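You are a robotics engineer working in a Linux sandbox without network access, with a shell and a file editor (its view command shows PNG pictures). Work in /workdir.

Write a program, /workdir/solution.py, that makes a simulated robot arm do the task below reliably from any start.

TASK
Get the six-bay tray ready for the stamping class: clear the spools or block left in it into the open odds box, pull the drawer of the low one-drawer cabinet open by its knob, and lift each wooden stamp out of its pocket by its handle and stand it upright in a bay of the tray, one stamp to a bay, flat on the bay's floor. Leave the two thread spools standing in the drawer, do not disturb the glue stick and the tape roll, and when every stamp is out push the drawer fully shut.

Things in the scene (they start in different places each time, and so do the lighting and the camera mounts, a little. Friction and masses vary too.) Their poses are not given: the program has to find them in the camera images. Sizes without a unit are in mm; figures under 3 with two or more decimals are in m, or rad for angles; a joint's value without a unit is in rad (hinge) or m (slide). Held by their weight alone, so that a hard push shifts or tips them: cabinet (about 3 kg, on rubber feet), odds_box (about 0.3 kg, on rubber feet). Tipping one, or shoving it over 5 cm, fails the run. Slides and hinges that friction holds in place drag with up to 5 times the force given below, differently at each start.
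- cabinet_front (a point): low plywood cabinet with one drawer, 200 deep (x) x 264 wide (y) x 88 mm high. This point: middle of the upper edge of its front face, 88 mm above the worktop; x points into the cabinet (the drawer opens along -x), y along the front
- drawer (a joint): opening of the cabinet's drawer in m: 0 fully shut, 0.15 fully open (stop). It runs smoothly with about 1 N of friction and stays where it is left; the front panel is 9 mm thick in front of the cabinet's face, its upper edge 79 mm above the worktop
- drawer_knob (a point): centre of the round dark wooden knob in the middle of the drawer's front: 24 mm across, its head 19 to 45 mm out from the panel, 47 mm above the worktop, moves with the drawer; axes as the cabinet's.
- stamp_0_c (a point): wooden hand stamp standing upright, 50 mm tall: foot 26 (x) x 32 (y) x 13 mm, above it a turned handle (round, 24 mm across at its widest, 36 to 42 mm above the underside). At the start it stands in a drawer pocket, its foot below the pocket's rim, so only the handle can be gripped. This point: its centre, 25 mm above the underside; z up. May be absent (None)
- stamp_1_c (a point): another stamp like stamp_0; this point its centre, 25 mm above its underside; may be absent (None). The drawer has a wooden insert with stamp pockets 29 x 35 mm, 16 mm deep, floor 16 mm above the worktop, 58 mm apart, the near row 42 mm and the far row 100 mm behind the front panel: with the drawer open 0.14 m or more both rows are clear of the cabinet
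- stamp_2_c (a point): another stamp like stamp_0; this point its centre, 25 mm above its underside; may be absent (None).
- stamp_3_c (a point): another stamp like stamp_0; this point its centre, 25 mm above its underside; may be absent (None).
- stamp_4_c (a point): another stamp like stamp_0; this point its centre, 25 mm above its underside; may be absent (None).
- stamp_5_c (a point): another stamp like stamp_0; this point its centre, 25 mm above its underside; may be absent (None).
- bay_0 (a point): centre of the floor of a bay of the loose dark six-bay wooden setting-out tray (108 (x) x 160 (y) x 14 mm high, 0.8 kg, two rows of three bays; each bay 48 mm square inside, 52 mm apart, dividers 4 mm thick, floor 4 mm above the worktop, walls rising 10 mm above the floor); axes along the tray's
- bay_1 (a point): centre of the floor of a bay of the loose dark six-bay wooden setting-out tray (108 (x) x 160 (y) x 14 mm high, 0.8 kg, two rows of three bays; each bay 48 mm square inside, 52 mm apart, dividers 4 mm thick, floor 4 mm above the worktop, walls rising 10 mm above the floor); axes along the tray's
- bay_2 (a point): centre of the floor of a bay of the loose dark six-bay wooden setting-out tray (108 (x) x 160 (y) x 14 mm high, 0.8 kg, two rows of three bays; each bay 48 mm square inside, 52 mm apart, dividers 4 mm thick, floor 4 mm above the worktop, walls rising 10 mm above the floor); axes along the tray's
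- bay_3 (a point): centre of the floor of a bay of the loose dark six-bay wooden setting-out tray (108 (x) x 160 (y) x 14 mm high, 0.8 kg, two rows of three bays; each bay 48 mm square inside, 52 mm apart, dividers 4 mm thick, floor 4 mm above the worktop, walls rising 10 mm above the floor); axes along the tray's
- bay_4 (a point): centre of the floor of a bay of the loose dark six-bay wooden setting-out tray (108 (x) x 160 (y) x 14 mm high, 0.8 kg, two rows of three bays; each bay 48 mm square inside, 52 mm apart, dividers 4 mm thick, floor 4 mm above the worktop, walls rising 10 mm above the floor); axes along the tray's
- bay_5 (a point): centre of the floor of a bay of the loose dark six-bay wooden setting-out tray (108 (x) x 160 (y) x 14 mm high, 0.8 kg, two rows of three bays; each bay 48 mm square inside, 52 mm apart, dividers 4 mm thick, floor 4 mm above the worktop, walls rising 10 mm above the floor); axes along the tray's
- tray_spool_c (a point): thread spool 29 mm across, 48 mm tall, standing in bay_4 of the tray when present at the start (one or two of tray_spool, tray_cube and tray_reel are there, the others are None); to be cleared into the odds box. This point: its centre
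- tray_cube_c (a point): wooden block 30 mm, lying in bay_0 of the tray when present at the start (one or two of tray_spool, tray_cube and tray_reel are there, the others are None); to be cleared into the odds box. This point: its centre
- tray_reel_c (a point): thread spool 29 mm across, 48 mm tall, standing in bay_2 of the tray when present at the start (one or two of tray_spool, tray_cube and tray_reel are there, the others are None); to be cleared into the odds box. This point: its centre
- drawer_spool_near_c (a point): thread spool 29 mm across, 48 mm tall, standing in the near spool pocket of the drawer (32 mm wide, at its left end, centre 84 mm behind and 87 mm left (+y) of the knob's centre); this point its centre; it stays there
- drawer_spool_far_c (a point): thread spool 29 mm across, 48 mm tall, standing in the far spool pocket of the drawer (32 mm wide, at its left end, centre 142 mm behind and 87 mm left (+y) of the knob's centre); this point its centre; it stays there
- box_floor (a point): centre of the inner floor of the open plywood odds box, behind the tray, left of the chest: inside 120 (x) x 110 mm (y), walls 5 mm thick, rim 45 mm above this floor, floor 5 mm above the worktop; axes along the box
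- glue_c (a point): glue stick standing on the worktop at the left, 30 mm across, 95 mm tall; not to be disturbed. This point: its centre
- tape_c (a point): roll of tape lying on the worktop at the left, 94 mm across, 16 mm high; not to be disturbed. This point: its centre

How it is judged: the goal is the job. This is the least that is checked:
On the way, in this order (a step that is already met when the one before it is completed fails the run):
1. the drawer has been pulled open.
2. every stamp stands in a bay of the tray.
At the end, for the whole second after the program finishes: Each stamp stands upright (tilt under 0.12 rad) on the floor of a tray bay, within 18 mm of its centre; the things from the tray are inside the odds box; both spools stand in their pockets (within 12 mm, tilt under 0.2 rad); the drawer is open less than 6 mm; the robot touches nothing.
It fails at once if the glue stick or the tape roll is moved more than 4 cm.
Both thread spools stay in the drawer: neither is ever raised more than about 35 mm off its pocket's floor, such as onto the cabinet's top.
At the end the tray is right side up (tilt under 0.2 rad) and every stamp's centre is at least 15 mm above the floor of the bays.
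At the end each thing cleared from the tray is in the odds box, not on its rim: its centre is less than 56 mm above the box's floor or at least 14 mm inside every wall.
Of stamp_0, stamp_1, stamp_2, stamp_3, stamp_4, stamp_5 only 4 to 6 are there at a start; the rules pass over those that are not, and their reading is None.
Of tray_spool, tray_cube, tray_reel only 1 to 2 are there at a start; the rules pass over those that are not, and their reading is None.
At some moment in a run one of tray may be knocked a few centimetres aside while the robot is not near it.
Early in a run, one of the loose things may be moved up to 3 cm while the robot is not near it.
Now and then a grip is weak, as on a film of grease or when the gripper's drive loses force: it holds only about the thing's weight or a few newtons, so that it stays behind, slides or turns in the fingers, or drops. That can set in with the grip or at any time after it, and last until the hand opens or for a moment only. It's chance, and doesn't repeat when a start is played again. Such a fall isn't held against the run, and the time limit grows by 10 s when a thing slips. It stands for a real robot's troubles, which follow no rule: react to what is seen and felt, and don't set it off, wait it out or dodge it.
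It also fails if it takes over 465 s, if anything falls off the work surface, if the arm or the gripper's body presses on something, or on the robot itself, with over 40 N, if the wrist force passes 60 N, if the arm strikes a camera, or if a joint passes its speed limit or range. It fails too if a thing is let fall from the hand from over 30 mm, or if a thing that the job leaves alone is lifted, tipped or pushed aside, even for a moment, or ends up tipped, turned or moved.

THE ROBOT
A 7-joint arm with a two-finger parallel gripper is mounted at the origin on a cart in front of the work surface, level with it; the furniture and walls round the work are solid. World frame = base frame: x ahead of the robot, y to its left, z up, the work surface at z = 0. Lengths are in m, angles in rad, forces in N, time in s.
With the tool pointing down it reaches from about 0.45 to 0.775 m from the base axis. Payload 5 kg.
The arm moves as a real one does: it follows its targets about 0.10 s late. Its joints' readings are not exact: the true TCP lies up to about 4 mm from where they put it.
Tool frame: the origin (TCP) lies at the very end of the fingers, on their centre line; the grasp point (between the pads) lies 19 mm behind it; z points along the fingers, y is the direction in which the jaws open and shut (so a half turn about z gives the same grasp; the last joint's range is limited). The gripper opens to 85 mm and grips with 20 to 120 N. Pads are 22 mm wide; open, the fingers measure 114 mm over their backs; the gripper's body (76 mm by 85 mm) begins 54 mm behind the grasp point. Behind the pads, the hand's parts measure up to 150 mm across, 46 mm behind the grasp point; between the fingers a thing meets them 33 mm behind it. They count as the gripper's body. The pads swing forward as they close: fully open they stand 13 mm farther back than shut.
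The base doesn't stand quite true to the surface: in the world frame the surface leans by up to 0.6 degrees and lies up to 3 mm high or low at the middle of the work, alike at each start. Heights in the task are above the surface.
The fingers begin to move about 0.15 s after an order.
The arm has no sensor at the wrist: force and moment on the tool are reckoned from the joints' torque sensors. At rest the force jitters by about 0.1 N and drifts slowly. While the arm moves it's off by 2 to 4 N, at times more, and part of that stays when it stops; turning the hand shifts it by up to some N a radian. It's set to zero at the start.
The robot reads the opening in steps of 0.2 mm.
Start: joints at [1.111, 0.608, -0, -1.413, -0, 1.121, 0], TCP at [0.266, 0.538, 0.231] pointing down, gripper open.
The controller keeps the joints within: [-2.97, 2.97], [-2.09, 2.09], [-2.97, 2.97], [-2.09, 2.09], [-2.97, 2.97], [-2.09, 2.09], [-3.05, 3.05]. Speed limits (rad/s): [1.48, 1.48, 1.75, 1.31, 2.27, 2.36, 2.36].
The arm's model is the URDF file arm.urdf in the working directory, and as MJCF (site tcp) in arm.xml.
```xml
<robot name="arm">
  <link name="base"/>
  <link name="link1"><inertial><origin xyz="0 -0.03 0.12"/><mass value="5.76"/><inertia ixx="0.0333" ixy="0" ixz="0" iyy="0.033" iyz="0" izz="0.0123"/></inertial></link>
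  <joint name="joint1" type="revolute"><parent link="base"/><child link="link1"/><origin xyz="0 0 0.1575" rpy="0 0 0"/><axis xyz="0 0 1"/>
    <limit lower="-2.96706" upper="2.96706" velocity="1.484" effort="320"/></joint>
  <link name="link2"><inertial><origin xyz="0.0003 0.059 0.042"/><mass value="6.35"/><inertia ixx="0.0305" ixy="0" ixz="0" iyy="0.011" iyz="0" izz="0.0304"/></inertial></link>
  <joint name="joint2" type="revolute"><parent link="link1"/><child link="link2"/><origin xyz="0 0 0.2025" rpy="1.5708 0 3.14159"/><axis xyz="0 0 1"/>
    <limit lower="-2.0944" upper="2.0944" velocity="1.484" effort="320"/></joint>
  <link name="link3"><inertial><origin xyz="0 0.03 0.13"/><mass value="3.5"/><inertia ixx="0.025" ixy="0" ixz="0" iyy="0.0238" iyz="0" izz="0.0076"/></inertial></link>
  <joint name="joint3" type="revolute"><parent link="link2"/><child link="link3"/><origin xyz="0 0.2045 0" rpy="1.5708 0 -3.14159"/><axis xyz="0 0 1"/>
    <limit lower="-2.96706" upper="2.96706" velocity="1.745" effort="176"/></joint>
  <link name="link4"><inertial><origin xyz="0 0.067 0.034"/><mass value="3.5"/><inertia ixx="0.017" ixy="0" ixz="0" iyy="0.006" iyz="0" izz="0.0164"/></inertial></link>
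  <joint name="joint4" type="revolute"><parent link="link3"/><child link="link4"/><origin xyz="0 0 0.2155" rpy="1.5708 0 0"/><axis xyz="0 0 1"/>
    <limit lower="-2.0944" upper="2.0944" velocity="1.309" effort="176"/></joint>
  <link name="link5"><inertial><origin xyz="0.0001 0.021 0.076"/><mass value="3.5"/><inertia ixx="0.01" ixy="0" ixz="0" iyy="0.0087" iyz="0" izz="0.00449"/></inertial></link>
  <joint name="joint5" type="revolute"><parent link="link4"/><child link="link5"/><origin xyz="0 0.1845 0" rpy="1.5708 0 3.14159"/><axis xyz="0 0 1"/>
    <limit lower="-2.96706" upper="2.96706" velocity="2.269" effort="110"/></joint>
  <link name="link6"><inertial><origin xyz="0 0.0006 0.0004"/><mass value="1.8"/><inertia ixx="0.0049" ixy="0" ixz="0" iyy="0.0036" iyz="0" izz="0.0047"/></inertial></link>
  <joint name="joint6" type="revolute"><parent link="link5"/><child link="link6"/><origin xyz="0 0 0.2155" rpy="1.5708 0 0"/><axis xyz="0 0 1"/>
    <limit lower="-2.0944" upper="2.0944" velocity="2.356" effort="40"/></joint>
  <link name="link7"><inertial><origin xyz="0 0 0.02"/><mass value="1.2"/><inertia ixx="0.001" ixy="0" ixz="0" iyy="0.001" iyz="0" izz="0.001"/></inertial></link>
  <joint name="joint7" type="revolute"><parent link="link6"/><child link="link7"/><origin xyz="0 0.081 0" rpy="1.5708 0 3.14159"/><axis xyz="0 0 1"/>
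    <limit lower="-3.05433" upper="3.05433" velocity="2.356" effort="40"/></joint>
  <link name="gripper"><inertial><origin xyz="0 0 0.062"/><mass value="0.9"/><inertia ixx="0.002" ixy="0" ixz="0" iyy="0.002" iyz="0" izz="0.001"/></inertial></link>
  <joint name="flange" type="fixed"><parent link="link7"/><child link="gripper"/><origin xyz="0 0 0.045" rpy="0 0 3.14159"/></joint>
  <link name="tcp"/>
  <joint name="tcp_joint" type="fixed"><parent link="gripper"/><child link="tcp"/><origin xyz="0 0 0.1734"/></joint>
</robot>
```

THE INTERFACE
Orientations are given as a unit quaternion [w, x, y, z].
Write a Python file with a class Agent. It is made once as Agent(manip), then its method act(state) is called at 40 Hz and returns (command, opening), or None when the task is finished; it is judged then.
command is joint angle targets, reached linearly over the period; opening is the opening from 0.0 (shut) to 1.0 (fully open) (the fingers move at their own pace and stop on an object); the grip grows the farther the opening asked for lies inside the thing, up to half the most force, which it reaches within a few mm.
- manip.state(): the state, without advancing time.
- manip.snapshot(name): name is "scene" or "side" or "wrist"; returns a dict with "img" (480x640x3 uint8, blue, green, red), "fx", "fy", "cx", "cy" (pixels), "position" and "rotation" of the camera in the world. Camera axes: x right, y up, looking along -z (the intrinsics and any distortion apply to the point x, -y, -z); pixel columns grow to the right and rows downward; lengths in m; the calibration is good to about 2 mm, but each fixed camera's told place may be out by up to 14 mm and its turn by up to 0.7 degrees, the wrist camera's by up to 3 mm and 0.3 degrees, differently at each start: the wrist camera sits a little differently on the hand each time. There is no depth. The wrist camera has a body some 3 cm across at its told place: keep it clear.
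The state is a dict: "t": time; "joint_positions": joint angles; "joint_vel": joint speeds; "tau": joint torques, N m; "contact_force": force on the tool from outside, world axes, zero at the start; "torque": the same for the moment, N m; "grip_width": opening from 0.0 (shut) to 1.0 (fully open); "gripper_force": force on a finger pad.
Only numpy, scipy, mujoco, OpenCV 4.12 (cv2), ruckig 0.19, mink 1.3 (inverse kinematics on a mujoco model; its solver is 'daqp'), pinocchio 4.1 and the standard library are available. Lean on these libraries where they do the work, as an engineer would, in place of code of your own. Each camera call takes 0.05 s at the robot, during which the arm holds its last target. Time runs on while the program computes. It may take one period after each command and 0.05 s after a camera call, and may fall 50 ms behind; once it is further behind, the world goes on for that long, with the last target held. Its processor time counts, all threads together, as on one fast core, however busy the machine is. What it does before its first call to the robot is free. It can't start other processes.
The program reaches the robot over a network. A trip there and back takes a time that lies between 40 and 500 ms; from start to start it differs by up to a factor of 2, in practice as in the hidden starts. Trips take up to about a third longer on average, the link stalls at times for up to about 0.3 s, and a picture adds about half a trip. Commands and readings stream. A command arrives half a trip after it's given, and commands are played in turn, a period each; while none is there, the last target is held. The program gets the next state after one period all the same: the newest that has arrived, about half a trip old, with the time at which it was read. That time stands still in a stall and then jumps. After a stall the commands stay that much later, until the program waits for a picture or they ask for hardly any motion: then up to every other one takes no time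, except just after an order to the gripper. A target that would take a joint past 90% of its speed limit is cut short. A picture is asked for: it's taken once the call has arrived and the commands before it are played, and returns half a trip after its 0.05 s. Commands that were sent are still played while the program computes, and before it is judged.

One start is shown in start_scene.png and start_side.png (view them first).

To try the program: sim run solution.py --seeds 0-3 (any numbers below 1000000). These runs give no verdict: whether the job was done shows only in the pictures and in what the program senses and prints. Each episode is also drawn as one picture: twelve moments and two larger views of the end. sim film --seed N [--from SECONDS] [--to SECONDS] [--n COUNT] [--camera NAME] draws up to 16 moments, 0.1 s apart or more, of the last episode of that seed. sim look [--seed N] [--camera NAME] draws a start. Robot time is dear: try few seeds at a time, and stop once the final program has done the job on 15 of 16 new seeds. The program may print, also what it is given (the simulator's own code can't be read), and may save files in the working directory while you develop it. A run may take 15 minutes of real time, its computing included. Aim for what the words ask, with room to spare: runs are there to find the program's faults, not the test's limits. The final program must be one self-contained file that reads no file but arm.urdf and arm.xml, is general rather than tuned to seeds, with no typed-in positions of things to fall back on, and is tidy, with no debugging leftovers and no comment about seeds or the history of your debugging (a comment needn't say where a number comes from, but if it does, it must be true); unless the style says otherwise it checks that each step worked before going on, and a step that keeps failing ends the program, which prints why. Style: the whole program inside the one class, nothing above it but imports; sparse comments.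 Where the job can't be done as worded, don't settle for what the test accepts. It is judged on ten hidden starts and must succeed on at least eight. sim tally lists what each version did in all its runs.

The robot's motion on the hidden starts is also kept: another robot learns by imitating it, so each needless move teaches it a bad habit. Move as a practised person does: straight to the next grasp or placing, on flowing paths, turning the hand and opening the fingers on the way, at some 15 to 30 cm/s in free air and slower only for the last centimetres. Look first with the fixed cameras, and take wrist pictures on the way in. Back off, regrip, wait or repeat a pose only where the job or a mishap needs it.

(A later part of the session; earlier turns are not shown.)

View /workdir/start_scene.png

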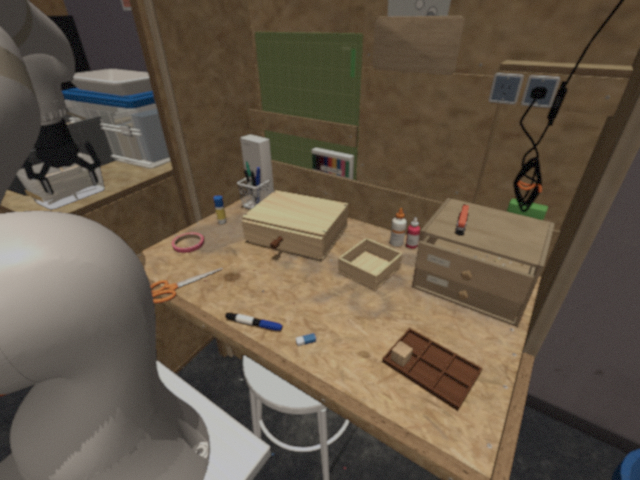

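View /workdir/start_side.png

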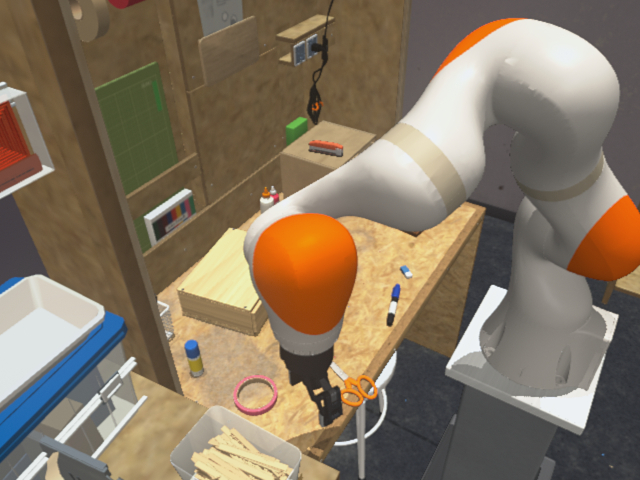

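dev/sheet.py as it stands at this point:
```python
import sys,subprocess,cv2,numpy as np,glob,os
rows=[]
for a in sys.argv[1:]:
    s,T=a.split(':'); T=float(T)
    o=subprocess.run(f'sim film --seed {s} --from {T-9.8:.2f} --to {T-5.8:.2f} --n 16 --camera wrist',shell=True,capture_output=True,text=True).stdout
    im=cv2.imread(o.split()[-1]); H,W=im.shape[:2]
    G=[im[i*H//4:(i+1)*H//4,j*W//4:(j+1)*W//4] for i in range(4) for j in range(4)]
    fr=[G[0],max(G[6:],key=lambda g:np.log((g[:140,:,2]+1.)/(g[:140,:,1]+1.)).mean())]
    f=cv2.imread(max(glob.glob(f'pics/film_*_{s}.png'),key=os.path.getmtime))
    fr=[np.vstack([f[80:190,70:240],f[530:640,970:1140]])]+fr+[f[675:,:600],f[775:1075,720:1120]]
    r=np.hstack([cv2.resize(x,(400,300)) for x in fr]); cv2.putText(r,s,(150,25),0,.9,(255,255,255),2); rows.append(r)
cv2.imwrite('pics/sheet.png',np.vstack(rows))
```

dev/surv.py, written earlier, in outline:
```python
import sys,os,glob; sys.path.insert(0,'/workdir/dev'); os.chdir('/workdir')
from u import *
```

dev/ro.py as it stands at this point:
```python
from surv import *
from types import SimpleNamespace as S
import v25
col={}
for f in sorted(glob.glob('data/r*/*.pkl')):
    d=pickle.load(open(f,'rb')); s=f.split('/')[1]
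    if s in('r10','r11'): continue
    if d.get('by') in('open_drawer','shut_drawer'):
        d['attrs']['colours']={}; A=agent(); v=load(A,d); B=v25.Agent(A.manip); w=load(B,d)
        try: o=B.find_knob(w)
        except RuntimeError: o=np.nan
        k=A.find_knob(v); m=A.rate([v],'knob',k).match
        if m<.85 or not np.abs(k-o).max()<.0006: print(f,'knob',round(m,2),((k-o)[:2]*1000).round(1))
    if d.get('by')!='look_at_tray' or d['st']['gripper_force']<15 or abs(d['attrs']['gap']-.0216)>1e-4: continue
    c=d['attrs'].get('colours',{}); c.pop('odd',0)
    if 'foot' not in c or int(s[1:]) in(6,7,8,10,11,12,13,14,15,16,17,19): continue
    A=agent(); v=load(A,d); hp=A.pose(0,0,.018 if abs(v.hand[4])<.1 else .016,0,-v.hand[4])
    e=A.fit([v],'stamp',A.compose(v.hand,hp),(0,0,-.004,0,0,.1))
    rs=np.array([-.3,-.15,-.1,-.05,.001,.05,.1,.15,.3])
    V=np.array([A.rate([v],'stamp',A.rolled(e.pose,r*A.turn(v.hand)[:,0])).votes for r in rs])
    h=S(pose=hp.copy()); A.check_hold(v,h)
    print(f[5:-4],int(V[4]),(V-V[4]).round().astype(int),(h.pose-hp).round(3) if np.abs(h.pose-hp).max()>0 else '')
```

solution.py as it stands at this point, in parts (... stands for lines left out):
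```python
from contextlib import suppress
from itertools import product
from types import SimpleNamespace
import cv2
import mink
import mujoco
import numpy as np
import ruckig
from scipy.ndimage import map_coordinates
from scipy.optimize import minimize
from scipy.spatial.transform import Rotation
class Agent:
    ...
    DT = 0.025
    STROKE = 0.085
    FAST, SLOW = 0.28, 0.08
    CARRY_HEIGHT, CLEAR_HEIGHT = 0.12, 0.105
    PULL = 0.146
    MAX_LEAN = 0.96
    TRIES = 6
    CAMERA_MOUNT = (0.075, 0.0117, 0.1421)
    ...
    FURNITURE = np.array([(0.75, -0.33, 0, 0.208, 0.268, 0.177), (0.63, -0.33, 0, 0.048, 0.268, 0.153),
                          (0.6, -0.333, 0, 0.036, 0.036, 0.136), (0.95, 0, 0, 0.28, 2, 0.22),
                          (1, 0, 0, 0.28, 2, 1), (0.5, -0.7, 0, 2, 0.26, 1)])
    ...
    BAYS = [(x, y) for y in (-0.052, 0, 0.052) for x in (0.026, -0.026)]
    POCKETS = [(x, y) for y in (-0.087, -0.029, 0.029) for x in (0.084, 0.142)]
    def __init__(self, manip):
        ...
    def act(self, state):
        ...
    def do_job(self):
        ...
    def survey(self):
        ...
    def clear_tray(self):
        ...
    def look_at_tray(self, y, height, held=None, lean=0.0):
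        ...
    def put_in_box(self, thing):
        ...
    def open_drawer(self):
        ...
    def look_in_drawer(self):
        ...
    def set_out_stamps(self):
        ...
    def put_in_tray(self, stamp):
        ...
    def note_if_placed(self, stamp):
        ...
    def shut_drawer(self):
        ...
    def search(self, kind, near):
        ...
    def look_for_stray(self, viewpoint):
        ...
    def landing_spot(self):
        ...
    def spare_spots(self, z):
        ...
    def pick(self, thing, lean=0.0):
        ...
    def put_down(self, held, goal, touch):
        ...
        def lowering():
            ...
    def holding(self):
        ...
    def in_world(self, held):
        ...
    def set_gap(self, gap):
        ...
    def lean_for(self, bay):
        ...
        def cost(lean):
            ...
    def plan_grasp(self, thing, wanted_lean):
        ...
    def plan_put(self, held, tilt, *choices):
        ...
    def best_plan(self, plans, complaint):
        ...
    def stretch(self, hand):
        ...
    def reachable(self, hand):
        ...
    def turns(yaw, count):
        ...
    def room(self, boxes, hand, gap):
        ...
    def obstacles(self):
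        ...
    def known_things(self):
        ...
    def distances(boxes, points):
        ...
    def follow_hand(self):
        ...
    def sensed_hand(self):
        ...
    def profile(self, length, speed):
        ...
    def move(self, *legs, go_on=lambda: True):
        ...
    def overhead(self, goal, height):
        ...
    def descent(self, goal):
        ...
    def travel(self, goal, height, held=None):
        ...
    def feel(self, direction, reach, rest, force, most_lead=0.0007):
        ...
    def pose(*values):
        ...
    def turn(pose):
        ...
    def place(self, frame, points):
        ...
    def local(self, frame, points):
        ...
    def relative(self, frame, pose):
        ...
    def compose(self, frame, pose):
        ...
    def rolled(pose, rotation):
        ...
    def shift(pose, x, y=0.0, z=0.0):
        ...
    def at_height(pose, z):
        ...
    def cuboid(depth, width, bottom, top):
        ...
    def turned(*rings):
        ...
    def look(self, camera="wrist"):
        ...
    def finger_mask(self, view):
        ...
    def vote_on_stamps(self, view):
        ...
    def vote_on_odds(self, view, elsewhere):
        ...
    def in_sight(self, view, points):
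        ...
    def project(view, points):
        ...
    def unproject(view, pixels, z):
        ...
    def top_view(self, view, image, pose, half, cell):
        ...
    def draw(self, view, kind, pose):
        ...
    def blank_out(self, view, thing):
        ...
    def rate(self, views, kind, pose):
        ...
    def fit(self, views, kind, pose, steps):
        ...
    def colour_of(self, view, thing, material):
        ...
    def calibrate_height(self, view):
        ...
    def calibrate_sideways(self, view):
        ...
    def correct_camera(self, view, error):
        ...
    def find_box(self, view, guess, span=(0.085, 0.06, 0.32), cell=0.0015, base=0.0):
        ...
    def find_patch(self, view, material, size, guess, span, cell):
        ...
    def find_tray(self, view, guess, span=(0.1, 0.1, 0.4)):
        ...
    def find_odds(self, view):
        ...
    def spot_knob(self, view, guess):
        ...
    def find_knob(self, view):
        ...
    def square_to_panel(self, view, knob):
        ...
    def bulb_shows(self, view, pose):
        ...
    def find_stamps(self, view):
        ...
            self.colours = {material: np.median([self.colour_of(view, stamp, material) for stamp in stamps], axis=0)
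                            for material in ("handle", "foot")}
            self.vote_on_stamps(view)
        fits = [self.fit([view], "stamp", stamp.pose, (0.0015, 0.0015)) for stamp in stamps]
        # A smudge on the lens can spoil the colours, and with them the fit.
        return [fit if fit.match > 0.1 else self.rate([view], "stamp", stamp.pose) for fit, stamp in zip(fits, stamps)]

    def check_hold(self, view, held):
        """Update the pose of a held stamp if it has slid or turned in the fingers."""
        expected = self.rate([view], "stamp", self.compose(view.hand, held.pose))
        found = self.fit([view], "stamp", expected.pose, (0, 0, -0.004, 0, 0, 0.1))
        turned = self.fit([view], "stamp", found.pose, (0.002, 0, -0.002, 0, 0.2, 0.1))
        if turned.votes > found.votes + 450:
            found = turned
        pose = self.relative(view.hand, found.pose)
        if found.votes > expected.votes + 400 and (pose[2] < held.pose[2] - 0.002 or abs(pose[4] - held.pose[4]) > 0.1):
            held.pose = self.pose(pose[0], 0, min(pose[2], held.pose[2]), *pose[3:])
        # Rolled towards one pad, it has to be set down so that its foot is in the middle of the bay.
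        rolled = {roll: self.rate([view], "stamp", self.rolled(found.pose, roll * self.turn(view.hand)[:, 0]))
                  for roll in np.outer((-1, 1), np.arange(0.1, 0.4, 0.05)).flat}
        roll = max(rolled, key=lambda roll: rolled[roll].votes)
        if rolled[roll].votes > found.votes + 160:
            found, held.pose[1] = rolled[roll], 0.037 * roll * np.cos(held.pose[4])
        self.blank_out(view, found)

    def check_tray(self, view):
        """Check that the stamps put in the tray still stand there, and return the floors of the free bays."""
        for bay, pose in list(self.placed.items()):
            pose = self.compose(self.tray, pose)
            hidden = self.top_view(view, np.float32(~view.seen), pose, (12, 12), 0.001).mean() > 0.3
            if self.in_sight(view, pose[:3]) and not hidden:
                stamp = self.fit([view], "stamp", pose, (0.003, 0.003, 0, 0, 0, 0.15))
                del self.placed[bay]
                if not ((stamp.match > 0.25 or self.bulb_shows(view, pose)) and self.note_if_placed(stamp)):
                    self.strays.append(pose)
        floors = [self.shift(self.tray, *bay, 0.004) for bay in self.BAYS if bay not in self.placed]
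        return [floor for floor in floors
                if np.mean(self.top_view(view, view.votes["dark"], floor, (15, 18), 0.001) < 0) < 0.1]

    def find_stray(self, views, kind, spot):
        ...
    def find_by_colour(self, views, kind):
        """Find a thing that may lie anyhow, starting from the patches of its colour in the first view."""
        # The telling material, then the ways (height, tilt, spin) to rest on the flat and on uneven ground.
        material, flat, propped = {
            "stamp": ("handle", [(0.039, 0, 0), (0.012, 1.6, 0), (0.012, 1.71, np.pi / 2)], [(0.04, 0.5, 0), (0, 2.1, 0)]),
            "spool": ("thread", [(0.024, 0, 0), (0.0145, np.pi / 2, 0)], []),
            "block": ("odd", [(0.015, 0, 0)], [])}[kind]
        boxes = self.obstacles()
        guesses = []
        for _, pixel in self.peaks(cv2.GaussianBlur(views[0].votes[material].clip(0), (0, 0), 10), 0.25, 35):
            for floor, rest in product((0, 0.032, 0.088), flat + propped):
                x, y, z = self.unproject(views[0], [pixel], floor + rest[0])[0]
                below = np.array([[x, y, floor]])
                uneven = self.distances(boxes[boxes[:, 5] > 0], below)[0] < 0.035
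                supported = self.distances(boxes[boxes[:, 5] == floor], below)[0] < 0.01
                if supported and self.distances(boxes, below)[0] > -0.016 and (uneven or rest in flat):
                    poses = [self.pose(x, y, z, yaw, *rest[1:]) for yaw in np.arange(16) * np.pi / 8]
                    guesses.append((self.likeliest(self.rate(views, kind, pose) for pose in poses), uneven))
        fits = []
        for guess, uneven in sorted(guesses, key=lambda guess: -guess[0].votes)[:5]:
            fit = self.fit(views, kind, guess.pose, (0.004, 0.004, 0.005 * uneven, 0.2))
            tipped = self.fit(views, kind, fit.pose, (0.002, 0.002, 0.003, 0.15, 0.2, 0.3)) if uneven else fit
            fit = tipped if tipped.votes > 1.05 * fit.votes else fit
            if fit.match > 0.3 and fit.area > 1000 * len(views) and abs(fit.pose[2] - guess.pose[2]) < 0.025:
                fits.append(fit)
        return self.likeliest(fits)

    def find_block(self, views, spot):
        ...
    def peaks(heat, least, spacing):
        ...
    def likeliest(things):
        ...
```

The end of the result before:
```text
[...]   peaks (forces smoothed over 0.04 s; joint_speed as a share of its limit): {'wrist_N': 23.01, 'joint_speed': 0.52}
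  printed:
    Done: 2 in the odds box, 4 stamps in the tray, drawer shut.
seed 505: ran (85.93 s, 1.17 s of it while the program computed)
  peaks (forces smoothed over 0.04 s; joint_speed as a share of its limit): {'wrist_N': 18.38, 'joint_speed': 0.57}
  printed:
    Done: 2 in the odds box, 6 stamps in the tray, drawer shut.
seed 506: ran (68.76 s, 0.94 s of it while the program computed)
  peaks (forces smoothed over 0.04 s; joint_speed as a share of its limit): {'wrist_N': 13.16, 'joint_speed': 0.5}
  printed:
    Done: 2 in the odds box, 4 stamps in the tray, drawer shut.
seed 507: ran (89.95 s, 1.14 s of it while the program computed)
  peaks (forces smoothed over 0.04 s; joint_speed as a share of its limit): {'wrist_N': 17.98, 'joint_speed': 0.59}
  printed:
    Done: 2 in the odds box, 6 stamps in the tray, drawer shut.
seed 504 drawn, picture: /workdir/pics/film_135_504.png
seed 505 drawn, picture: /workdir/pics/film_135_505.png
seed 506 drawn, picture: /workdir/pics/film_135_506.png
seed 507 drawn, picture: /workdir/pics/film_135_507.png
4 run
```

```bash
cd /workdir; python dev/sheet.py 504:69.2 505:85.93 506:68.76 507:89.95 502:72.94; cd dev; cat > ro2.py <<'E'
from surv import *
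from types import SimpleNamespace as S
d=pic(406,9); A=agent(); load(A,d); A.colours={}; A.worktop_redness={'wrist':.19}; d['cx'],d['cy']=319.5,239.5
for t in ('49.9','51.0'):
    d['img']=cv2.resize(cv2.imread(f'pics/f406_{t}.png')[:,:600],(640,480)); v=A.look()
    h=S(pose=A.pose(0,0,.018))
    if not A.colours:
        th=S(kind='stamp',pose=A.compose(v.hand,h.pose)); A.colours={m:A.colour_of(v,th,m) for m in('handle','foot')}; A.vote_on_stamps(v)
    e=A.rate([v],'stamp',A.compose(v.hand,h.pose)); f=A.fit([v],'stamp',e.pose,(0,0,-.004,0,0,.1)); g=A.fit([v],'stamp',f.pose,(.002,0,-.002,0,.2,.1))
    for x in (e,f,g):
        print(t,int(x.votes),A.relative(v.hand,x.pose),[int(A.rate([v],'stamp',A.rolled(x.pose,r*A.turn(v.hand)[:,0])).votes-x.votes) for r in(-.25,-.2,-.15,-.1,-.05,.05,.1,.15)])
    A.check_hold(v,h); print(t,h.pose)
E
python ro2.py
```

View /workdir/pics/sheet.png

```text
49.9 5166 [-0.     0.     0.018  0.     0.    -0.   ] [-964, -808, -608, -400, -194, -17, -230, -464]
49.9 5172 [0.     0.     0.0179 0.     0.     0.0092] [-967, -805, -602, -407, -207, -40, -252, -481]
49.9 5250 [-0.0014  0.0004  0.0163  0.     -0.0274 -0.0013] [-996, -794, -570, -380, -162, -153, -397, -603]
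49.9 [0.    0.    0.018 0.    0.    0.   ]
51.0 4447 [-0.     0.     0.018  0.     0.    -0.   ] [372, 519, 503, 357, 180, -178, -362, -542]
51.0 4574 [-0.      0.      0.0232  0.      0.     -0.0062] [-10, 113, 137, 95, 42, -101, -219, -352]
51.0 5035 [ 0.0045 -0.0014  0.0309  0.     -0.0177 -0.0753] [-637, -427, -239, -117, -24, -97, -221, -348]
51.0 [0.    0.    0.018 0.    0.    0.   ]
```

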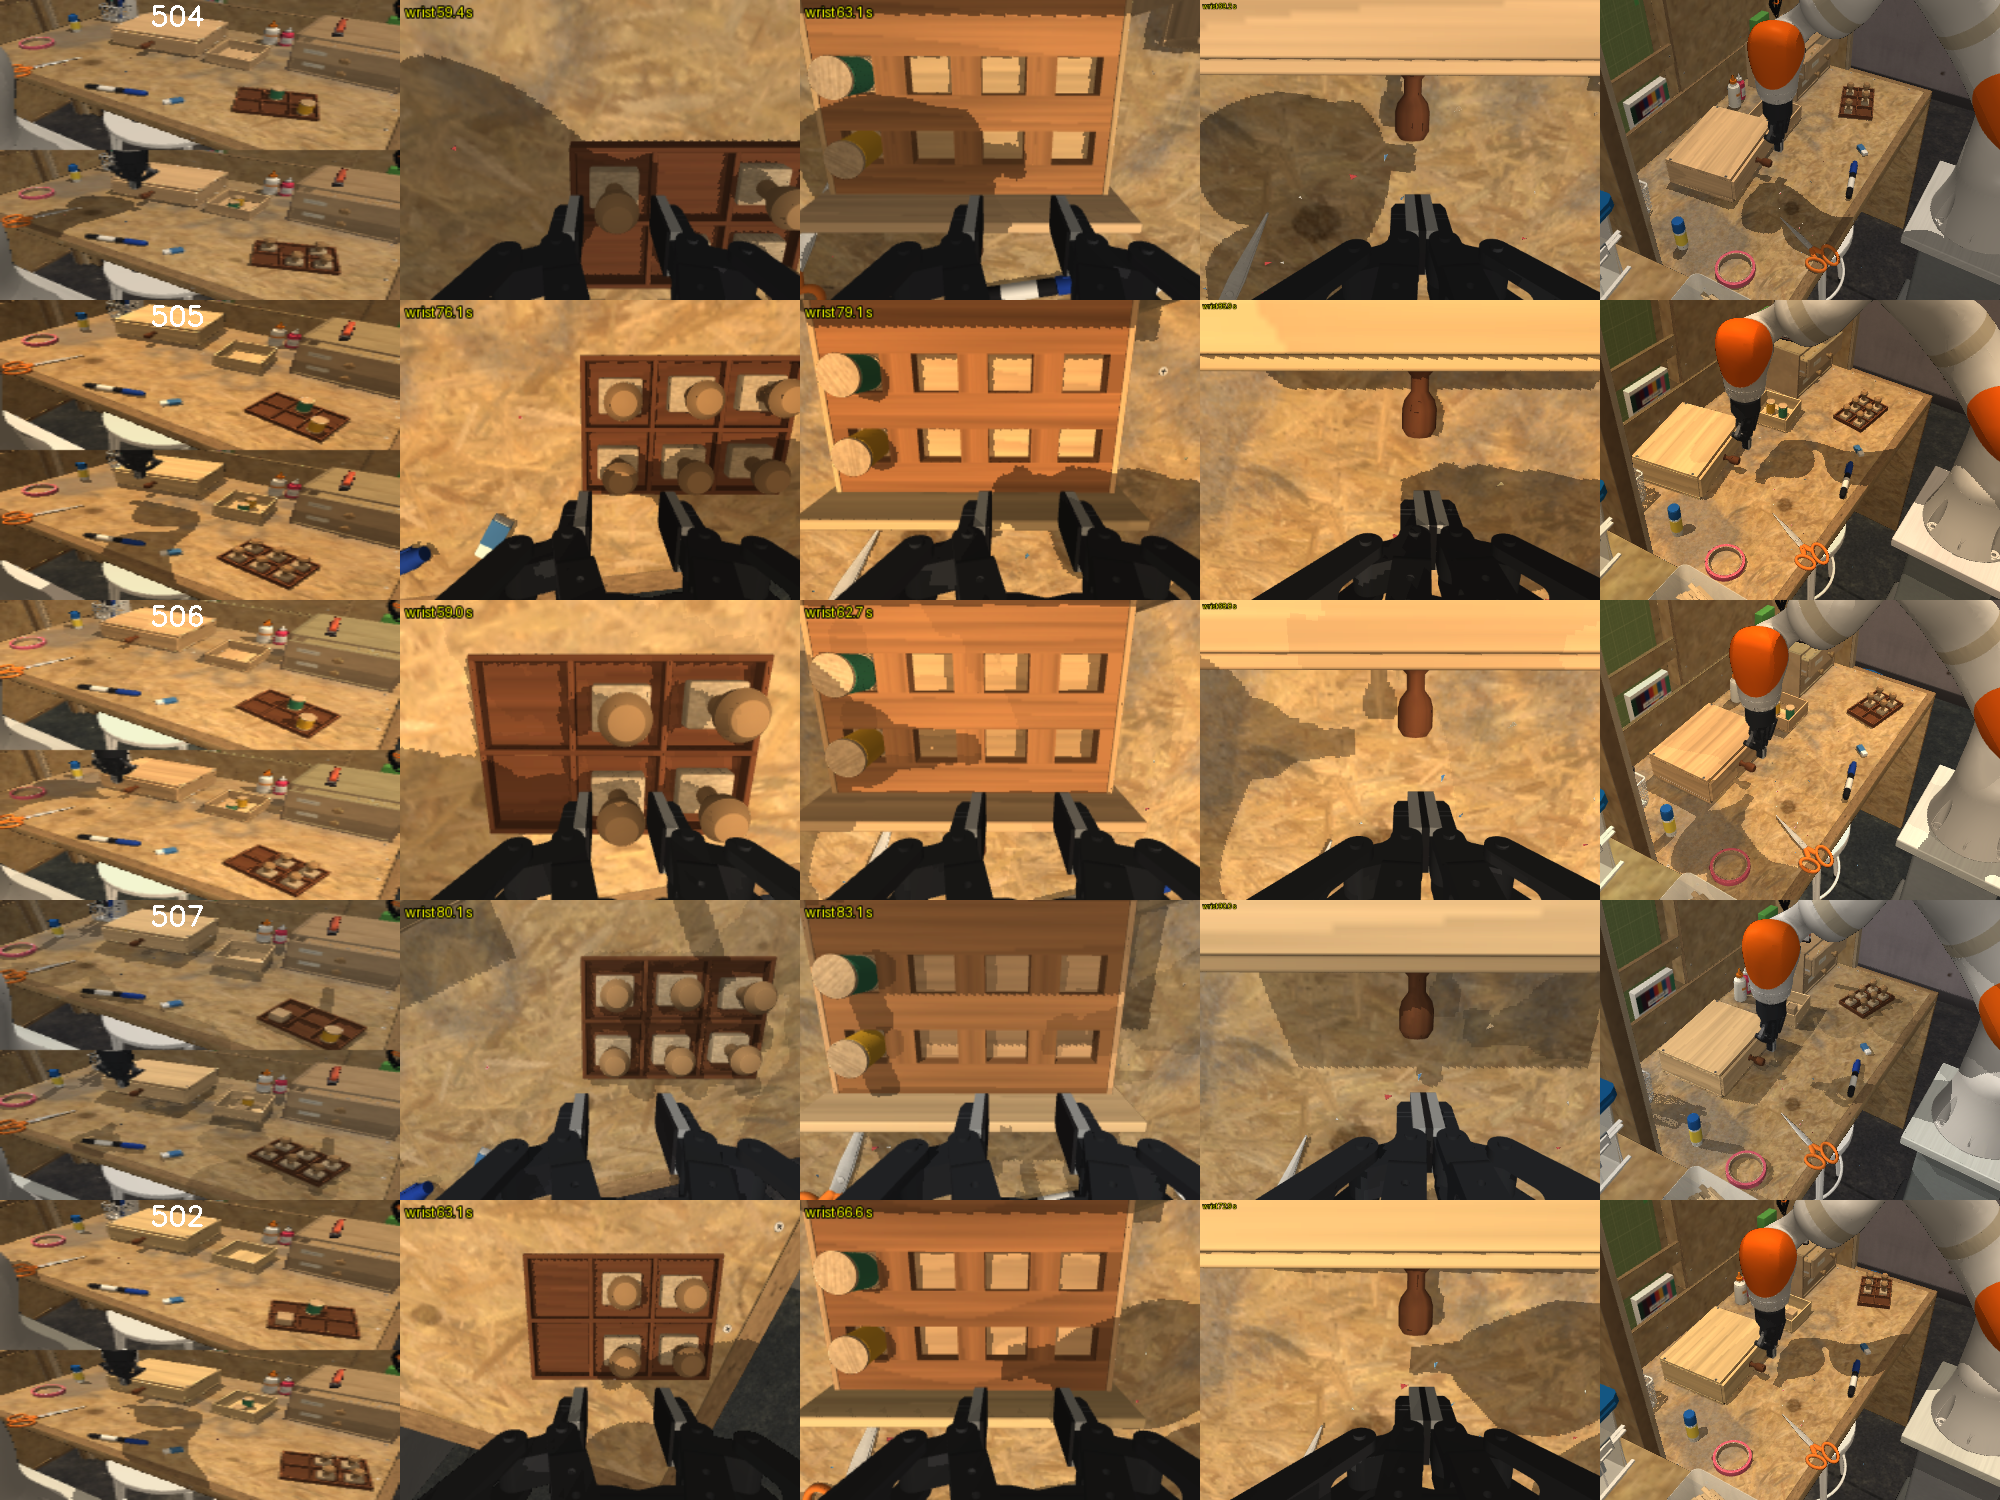

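```bash
cd /workdir && cp solution.py dev/v28.py && python - <<'E'
s=open('solution.py').read()
a=s.index("    def check_hold"); b=s.index("    def check_tray")
s=s[:a]+'''    def check_hold(self, view, held):
        """Update the pose of a held stamp if it has slid, turned or rolled in the fingers."""
        stamp = self.rate([view], "stamp", self.compose(view.hand, held.pose))
        slid = self.fit([view], "stamp", stamp.pose, (0, 0, -0.004, 0, 0, 0.1))
        turned = self.fit([view], "stamp", slid.pose, (0.002, 0, -0.002, 0, 0.2, 0.1))
        found = turned if turned.votes > slid.votes + 450 else slid
        pose = self.relative(view.hand, found.pose)
        sunk, tipped = held.pose[2] - pose[2], abs(pose[4] - held.pose[4])
        if found.votes > stamp.votes + 400 and (sunk > 0.002 or (tipped > 0.1 and sunk > -0.006)):
            stamp, held.pose = found, self.pose(pose[0], 0, min(pose[2], held.pose[2]), *pose[3:])
        # Rolled towards one pad, it has to be set down so that its foot is in the middle of the bay.
        rolled = {roll: self.rate([view], "stamp", self.rolled(stamp.pose, roll * self.turn(view.hand)[:, 0]))
                  for roll in np.outer((-1, 1), np.linspace(0.1, 0.35, 6)).flat}
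        roll = max(rolled, key=lambda roll: rolled[roll].votes)
        if rolled[roll].votes > stamp.votes + 160:
            stamp, held.pose[1] = rolled[roll], 0.035 * roll * np.cos(held.pose[4])
        self.blank_out(view, stamp)

'''+s[b:]
s=s.replace('stamp = self.rate([view], "stamp", self.compose(view.hand, held.pose))','held.pose[1] = 0\n        stamp = self.rate([view], "stamp", self.compose(view.hand, held.pose))')
open('solution.py','w').write(s)
E
cd dev; python ro2.py | grep -v '\] \['; sed -i "s/hp=A.pose(0,0,.018 if/hp=A.pose(0,0,.011 if s in('r405','r406') else .018 if/" ro.py; python ro.py > /tmp/ro.txt; wc -l /tmp/ro.txt; grep '\] \[' /tmp/ro.txt; cd ..; diff dev/before_endwise.py solution.py | grep '^>' ; awk 'length>122{print FNR": "length}' solution.py
```

```text
49.9 [0.    0.    0.018 0.    0.    0.   ]
51.0 [ 0.    -0.007  0.018  0.     0.     0.   ]
85 /tmp/ro.txt
r111/009 3861 [-250  -70  -34   -5    0  -24  -38  -66 -118] [-0.001  0.     0.     0.    -0.166 -0.9  ]
r405/017 3294 [-615 -294 -190  -96    0   -2  -19  -81 -319] [-0.001  0.002 -0.006  0.    -0.819  0.124]
>     # Keep-out boxes (x, y, yaw, depth, width, top): the chest, its half-open drawer and that drawer's knob,
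>     # the clutter along the back, the back wall and the right end.
>     FURNITURE = np.array([(0.75, -0.33, 0, 0.208, 0.268, 0.177), (0.63, -0.33, 0, 0.048, 0.268, 0.153),
>                           (0.6, -0.333, 0, 0.036, 0.036, 0.136), (0.95, 0, 0, 0.28, 2, 0.22),
>                           (1, 0, 0, 0.28, 2, 1), (0.5, -0.7, 0, 2, 0.26, 1)])
>         """Look for the tray anywhere in reach, for the odds box behind it and for the knob left of the box."""
>         self.tray = self.find_tray(view, self.pose(0.59, 0), (0.24, 0.45, 0.6))
>         self.box = self.find_box(view, self.pose(self.tray[0] + 0.22, 0), (0.14, 0.18, 0.48), 0.003, base=0.2)
>         self.knob = self.knob_shut = self.spot_knob(view, self.pose(0.62, self.box[1] + 0.29, 0.047))
>     def look_at_tray(self, y, height, held=None, lean=0.0):
>             viewpoint = self.compose(self.tray, self.pose(height * np.tan(lean) - 0.026, y, 0, 0, lean))
>             if not (yield from self.travel(viewpoint, height, held)):
>             spots = [*product((0.018, -0.026) if self.waiting else (-0.026, 0.018), (0, 0.012)), (-0.017, 0.032)]
>                 self.box = self.find_box(self.look(), self.box)
>                 targets = [[self.shift(self.box, x, y, z) for x, y in spots] for z in (0.007, 0.018, 0.029)]
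>                 self.knob = self.square_to_panel(view, self.find_knob(view))
>                 self.knob = self.knob_shut = self.find_knob(view)
>             bay = next((bay for bay in self.BAYS if bay not in self.placed), (0, 0))
>             lean = self.lean_for(bay)
>             held = yield from self.pick(stamp, lean)
>                 view = yield from self.look_at_tray(bay[1], self.CARRY_HEIGHT, held, lean)
>                     floors = self.check_tray(view)
>                     off_centre = [self.shift(floor, -0.005) for floor in floors]
>                     goal = self.plan_put(held, 0, floors, off_centre, self.spare_spots(0))
>                 self.box = self.find_box(view, self.box)
>     def pick(self, thing, lean=0.0):
>         plan = self.plan_grasp(thing, lean)
>         eased = self.gap + (0.0018 if self.gap < 0.024 else 0.001)
>     def lean_for(self, bay):
>         """How far the hand must lean to stand a stamp in a bay that lies close to the chest or the robot's base."""
>         def cost(lean):
>             hand = self.compose(self.tray, self.pose(bay[0] - 0.011 * lean, bay[1], 0.032, 0, lean))
>             room = self.room(self.FURNITURE, hand, 0.036)
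>             return abs(lean) + 150 * max(0, 0.006 - room) + 20 * max(0, 0.41 - self.stretch(hand))
> 
>         return min((0.21, 0, -0.21, -0.42), key=cost)
> 
>     def plan_grasp(self, thing, wanted_lean):
>         # The fingertips stay far enough above a stamp's foot not to jam it if it lands on a divider of the tray.
>         grips = {"stamp": [(3, 0, 0.0216, (0.011, 0.007, 0.004)), (1, -0.032, 0.0245, flat)],
>             endwise = thing.kind == "spool" and abs(along_jaws) > 0.98
>             if abs(along_jaws) > 0.15 and not endwise:
>             slant = np.arctan2(-across, up)
>                 if endwise:
>                     width, grip = 0.048, 0.0465
>                 can_stand = part == 3 and abs(slant) < self.MAX_LEAN
>                 effort = max(abs(slant - wanted_lean), abs(lean - wanted_lean)) if can_stand else 2 + 1.3 * abs(lean)
>                         can_stand=can_stand, cost=effort + 0.25 * abs(yaw - self.hand[3]) - 40 * depth - 30 * play))
>         # Midpoints fill the gaps between the corners.
>         points = np.vstack([points, ((points[:8, None] + points[:8]) / 2).reshape(-1, 3), points.mean(0)])
>     def stretch(self, hand):
>         """The distance from the shoulder to the wrist."""
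>         return np.linalg.norm(self.place(hand, (0, 0, 0.2994)) - (0, 0, 0.36))
> 
>         least = 0.365 if -0.1 < hand[4] < 0.25 else 0.43
>         return least < self.stretch(hand) < 0.78 and abs(hand[3] - np.arctan2(hand[1], hand[0])) < 2.5
>                          (75, 12, 142, 21), (0, 0, 205, 60), (0, 0, 295, 95)]) / 1000
>         rows = [(*self.shift(pose, x, y)[[0, 1, 3]], *size) for pose, x, y, *size in boxes]
>         return np.vstack([rows, self.FURNITURE])
>         far = np.linalg.norm((end - start)[:2]) > 0.12
>         if far and np.hypot(*middle[:2]) < 0.41:
>             middle[:2] *= 0.45 / np.hypot(*middle[:2])
>         for _ in range(4):
>             way = np.linspace([start, middle], [middle, end], 5, axis=1).reshape(-1, 6)
>             room = [self.room(self.FURNITURE, hand, self.gap) for hand in way]
>             if min(room) >= min(0.016 if far else 0.008, room[0], room[-1]):
>                 break
>             middle[0] -= 0.02
>         while self.room(self.FURNITURE, self.at_height(goal, height), self.gap) < 0.01 and height < 0.2:
>             height += 0.005
>         """A pose as seen from a frame, with its z axis taken to lie either along or square to the frame's y axis."""
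>         if abs(turn[1, 2]) > 0.9:
>             return self.pose(*self.local(frame, pose[:3]), np.pi / 2, np.pi / 2)
>         """The inverse of relative(), provided that the frame is level or the pose has no yaw."""
>         return self.pose(*self.place(frame, pose[:3]), *(frame + pose)[3:])
> 
>     @staticmethod
>     def rolled(pose, rotation):
>         return np.r_[pose[:3], (Rotation.from_rotvec(rotation) * Rotation.from_euler("ZYZ", pose[3:])).as_euler("ZYZ")]
>         redness = view.redness = warm - 0.35 * yellow
>     def find_box(self, view, guess, span=(0.085, 0.06, 0.32), cell=0.0015, base=0.0):
>         """Find the odds box by the light edges of its rim and, with the given weight, by those of its base."""
>         half = np.round(np.array([0.125, 0.115]) / 2 / cell).astype(int)
>         best, found = 0.7, None
>             for height, weight in [(0.05, 1 - base), (0.002, base)] if base else [(0.05, 1)]:
>                 top = self.top_view(view, light, self.pose(*guess[:2], height, yaw), search + half + 3, cell)
>                 for axis, line in enumerate([(2 * half[1], 1), (1, 2 * half[0])]):
>                     sides = [cv2.blur(np.clip((top - np.roll(top, d, axis)) / 0.12, -1, 1), line) for d in (3, -3)]
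>                     edge = np.sqrt(np.maximum(*sides).clip(0))
>                     score += weight * (np.roll(edge, half[axis], axis) + np.roll(edge, -half[axis], axis)) / 4
>                 best, found = peak, self.shift(self.pose(*guess[:2], 0, yaw), *((at[::-1] - search) * cell))
>             raise RuntimeError("the odds box is not to be seen")
>     def spot_knob(self, view, guess):
>         """From afar, the cabinet may be lost in shadows, but its knob shows as a reddish-brown spot."""
>         half, cell = np.array([42, 42]), 0.003
>         votes = np.minimum(view.votes["knob"], (view.yellow - 0.15) / 0.1).clip(0)
>         _, peak, _, at = cv2.minMaxLoc(cv2.GaussianBlur(self.top_view(view, votes, guess, half, cell), (0, 0), 4))
>         if peak < 0.06:
>             raise RuntimeError("the cabinet is not to be seen")
>         return self.shift(guess, *((at[::-1] - half) * cell))
> 
>         # Glare from the cabinet's top can wash out the knob's colour: compare it with what lies round it.
>         window, masks = self.draw(view, "knob", guess)
>         inside, outside = (np.median(view.redness[window][mask]) for mask in (masks["knob"], ~masks["knob"]))
>         view.votes["knob"] = ((view.redness - min(0.06, 0.35 * inside + 0.65 * outside)) / 0.02).clip(-1, 1) * view.seen
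>         if not (inside - outside > 0.04 and knob.match > 0.3):
>         yaws = knob[3] + np.arange(-0.4, 0.4, 0.002)
>     def bulb_shows(self, view, pose):
>         """Whether a bulb's outline shows near the pose: it is paler than the insert and warmer than the foot."""
>         warm, dark = (self.top_view(view, layer, pose, (40, 40), 0.0005) for layer in (view.warm, view.votes["dark"]))
>         centres = np.mgrid[34:47, 34:47].reshape(2, -1, 1)
>         angles = np.arange(40) * np.pi / 20
>         ring = np.array([[np.cos(angles)], [np.sin(angles)]])
>         outer, inner, core = (map_coordinates(warm, centres + radius * ring, order=1) for radius in (28, 22, 12))
>         step = (outer - inner) * np.sign(map_coordinates(dark, centres + 28 * ring, order=1))
>         return np.percentile(step - np.abs(inner - core), 33, axis=1).max() > 0.03
> 
>         """The stamps standing in pockets. The first ones seen give the colours of handle and foot."""
>         pockets = [self.shift(self.knob, x, y, 0.008) for x, y in self.POCKETS]
>         stamps = [SimpleNamespace(kind="stamp", pose=pose) for pose in pockets
>                   if self.in_sight(view, pose[:3]) and self.bulb_shows(view, pose)]
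>         # A smudge on the lens can spoil the colours, and with them the fit.
>         return [fit if fit.match > 0.1 else self.rate([view], "stamp", stamp.pose) for fit, stamp in zip(fits, stamps)]
>         """Update the pose of a held stamp if it has slid, turned or rolled in the fingers."""
>         held.pose[1] = 0
>         stamp = self.rate([view], "stamp", self.compose(view.hand, held.pose))
>         slid = self.fit([view], "stamp", stamp.pose, (0, 0, -0.004, 0, 0, 0.1))
>         turned = self.fit([view], "stamp", slid.pose, (0.002, 0, -0.002, 0, 0.2, 0.1))
>         found = turned if turned.votes > slid.votes + 450 else slid
>         sunk, tipped = held.pose[2] - pose[2], abs(pose[4] - held.pose[4])
>         if found.votes > stamp.votes + 400 and (sunk > 0.002 or (tipped > 0.1 and sunk > -0.006)):
>             stamp, held.pose = found, self.pose(pose[0], 0, min(pose[2], held.pose[2]), *pose[3:])
>         # Rolled towards one pad, it has to be set down so that its foot is in the middle of the bay.
>         rolled = {roll: self.rate([view], "stamp", self.rolled(stamp.pose, roll * self.turn(view.hand)[:, 0]))
>                   for roll in np.outer((-1, 1), np.linspace(0.1, 0.35, 6)).flat}
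>         roll = max(rolled, key=lambda roll: rolled[roll].votes)
>         if rolled[roll].votes > stamp.votes + 160:
>             stamp, held.pose[1] = rolled[roll], 0.035 * roll * np.cos(held.pose[4])
>         self.blank_out(view, stamp)
>             hidden = self.top_view(view, np.float32(~view.seen), pose, (12, 12), 0.001).mean() > 0.3
>             if self.in_sight(view, pose[:3]) and not hidden:
>                 if not ((stamp.match > 0.25 or self.bulb_shows(view, pose)) and self.note_if_placed(stamp)):
923: 123
```

```bash
cd /workdir && python - <<'E'
s=open('solution.py').read()
def rep(a,b):
    global s
    assert s.count(a)==1,a
    s=s.replace(a,b)
rep("""        slid = self.fit([view], "stamp", stamp.pose, (0, 0, -0.004, 0, 0, 0.1))
""","""        foot_shows = held.pose[4] < 0.15
        slid = self.fit([view], "stamp", stamp.pose, (0, 0, -0.004, 0, 0, 0.1 * foot_shows))
""")
rep("found = turned if turned.votes","found = turned if foot_shows and turned.votes")
rep("""        eased = self.gap + (0.0018 if self.gap < 0.024 else 0.001)
""","""        by_handle = self.gap < 0.024
        eased = self.gap + (0.0018 if by_handle else 0.001)
""")
rep("""[(0.039, 0, 0), (0.012, 1.6, 0), (0.012, 1.71, np.pi / 2)], [(0.04""","""[(0.039, 0, 0), (0.012, 1.6, 0), (0.012, 1.71, np.pi / 2)],
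                      [(0.04""")
open('solution.py','w').write(s)
E
cd dev; python ro2.py | grep -v '\] \['; python ro.py | grep '\] \['; cd ..; md5sum solution.py; sim run solution.py --seeds 600-603 | tee /tmp/o.txt; cat > dev/sh.sh <<'E'
python dev/sheet.py $(awk '/^seed [0-9]+: ran/{s=$2; t=$4; sub("\\(","",t); if (t+0>40) printf "%s%s ", s, t}' /tmp/o.txt)
E
bash dev/sh.sh
```

View /workdir/pics/sheet.png

```text
49.9 [0.    0.    0.018 0.    0.    0.   ]
51.0 [ 0.    -0.007  0.018  0.     0.     0.   ]
r405/017 3294 [-615 -294 -190  -96    0   -2  -19  -81 -319] [-0.001  0.002 -0.006  0.    -0.819  0.124]
f11e9763485fe148285d21798640b3d8  solution.py
seed 600: ran (44.28 s, 0.23 s of it while the program computed)
  peaks (forces smoothed over 0.04 s; joint_speed as a share of its limit): {'wrist_N': 11.81, 'joint_speed': 0.46}
  printed:
    Giving up: the drawer does not come open
seed 601: ran (73.63 s, 1.13 s of it while the program computed)
  peaks (forces smoothed over 0.04 s; joint_speed as a share of its limit): {'wrist_N': 17.45, 'joint_speed': 0.57}
  printed:
    Done: 1 in the odds box, 5 stamps in the tray, drawer shut.
seed 602: ran (76.41 s, 1.1 s of it while the program computed)
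  peaks (forces smoothed over 0.04 s; joint_speed as a share of its limit): {'wrist_N': 15.95, 'joint_speed': 0.48}
  printed:
    Done: 1 in the odds box, 6 stamps in the tray, drawer shut.
seed 603: ran (80.13 s, 1.06 s of it while the program computed)
  peaks (forces smoothed over 0.04 s; joint_speed as a share of its limit): {'wrist_N': 13.41, 'joint_speed': 0.52}
  printed:
    Done: 1 in the odds box, 6 stamps in the tray, drawer shut.
seed 600 drawn, picture: /workdir/pics/film_139_600.png
seed 601 drawn, picture: /workdir/pics/film_139_601.png
seed 602 drawn, picture: /workdir/pics/film_139_602.png
seed 603 drawn, picture: /workdir/pics/film_139_603.png
4 run
```

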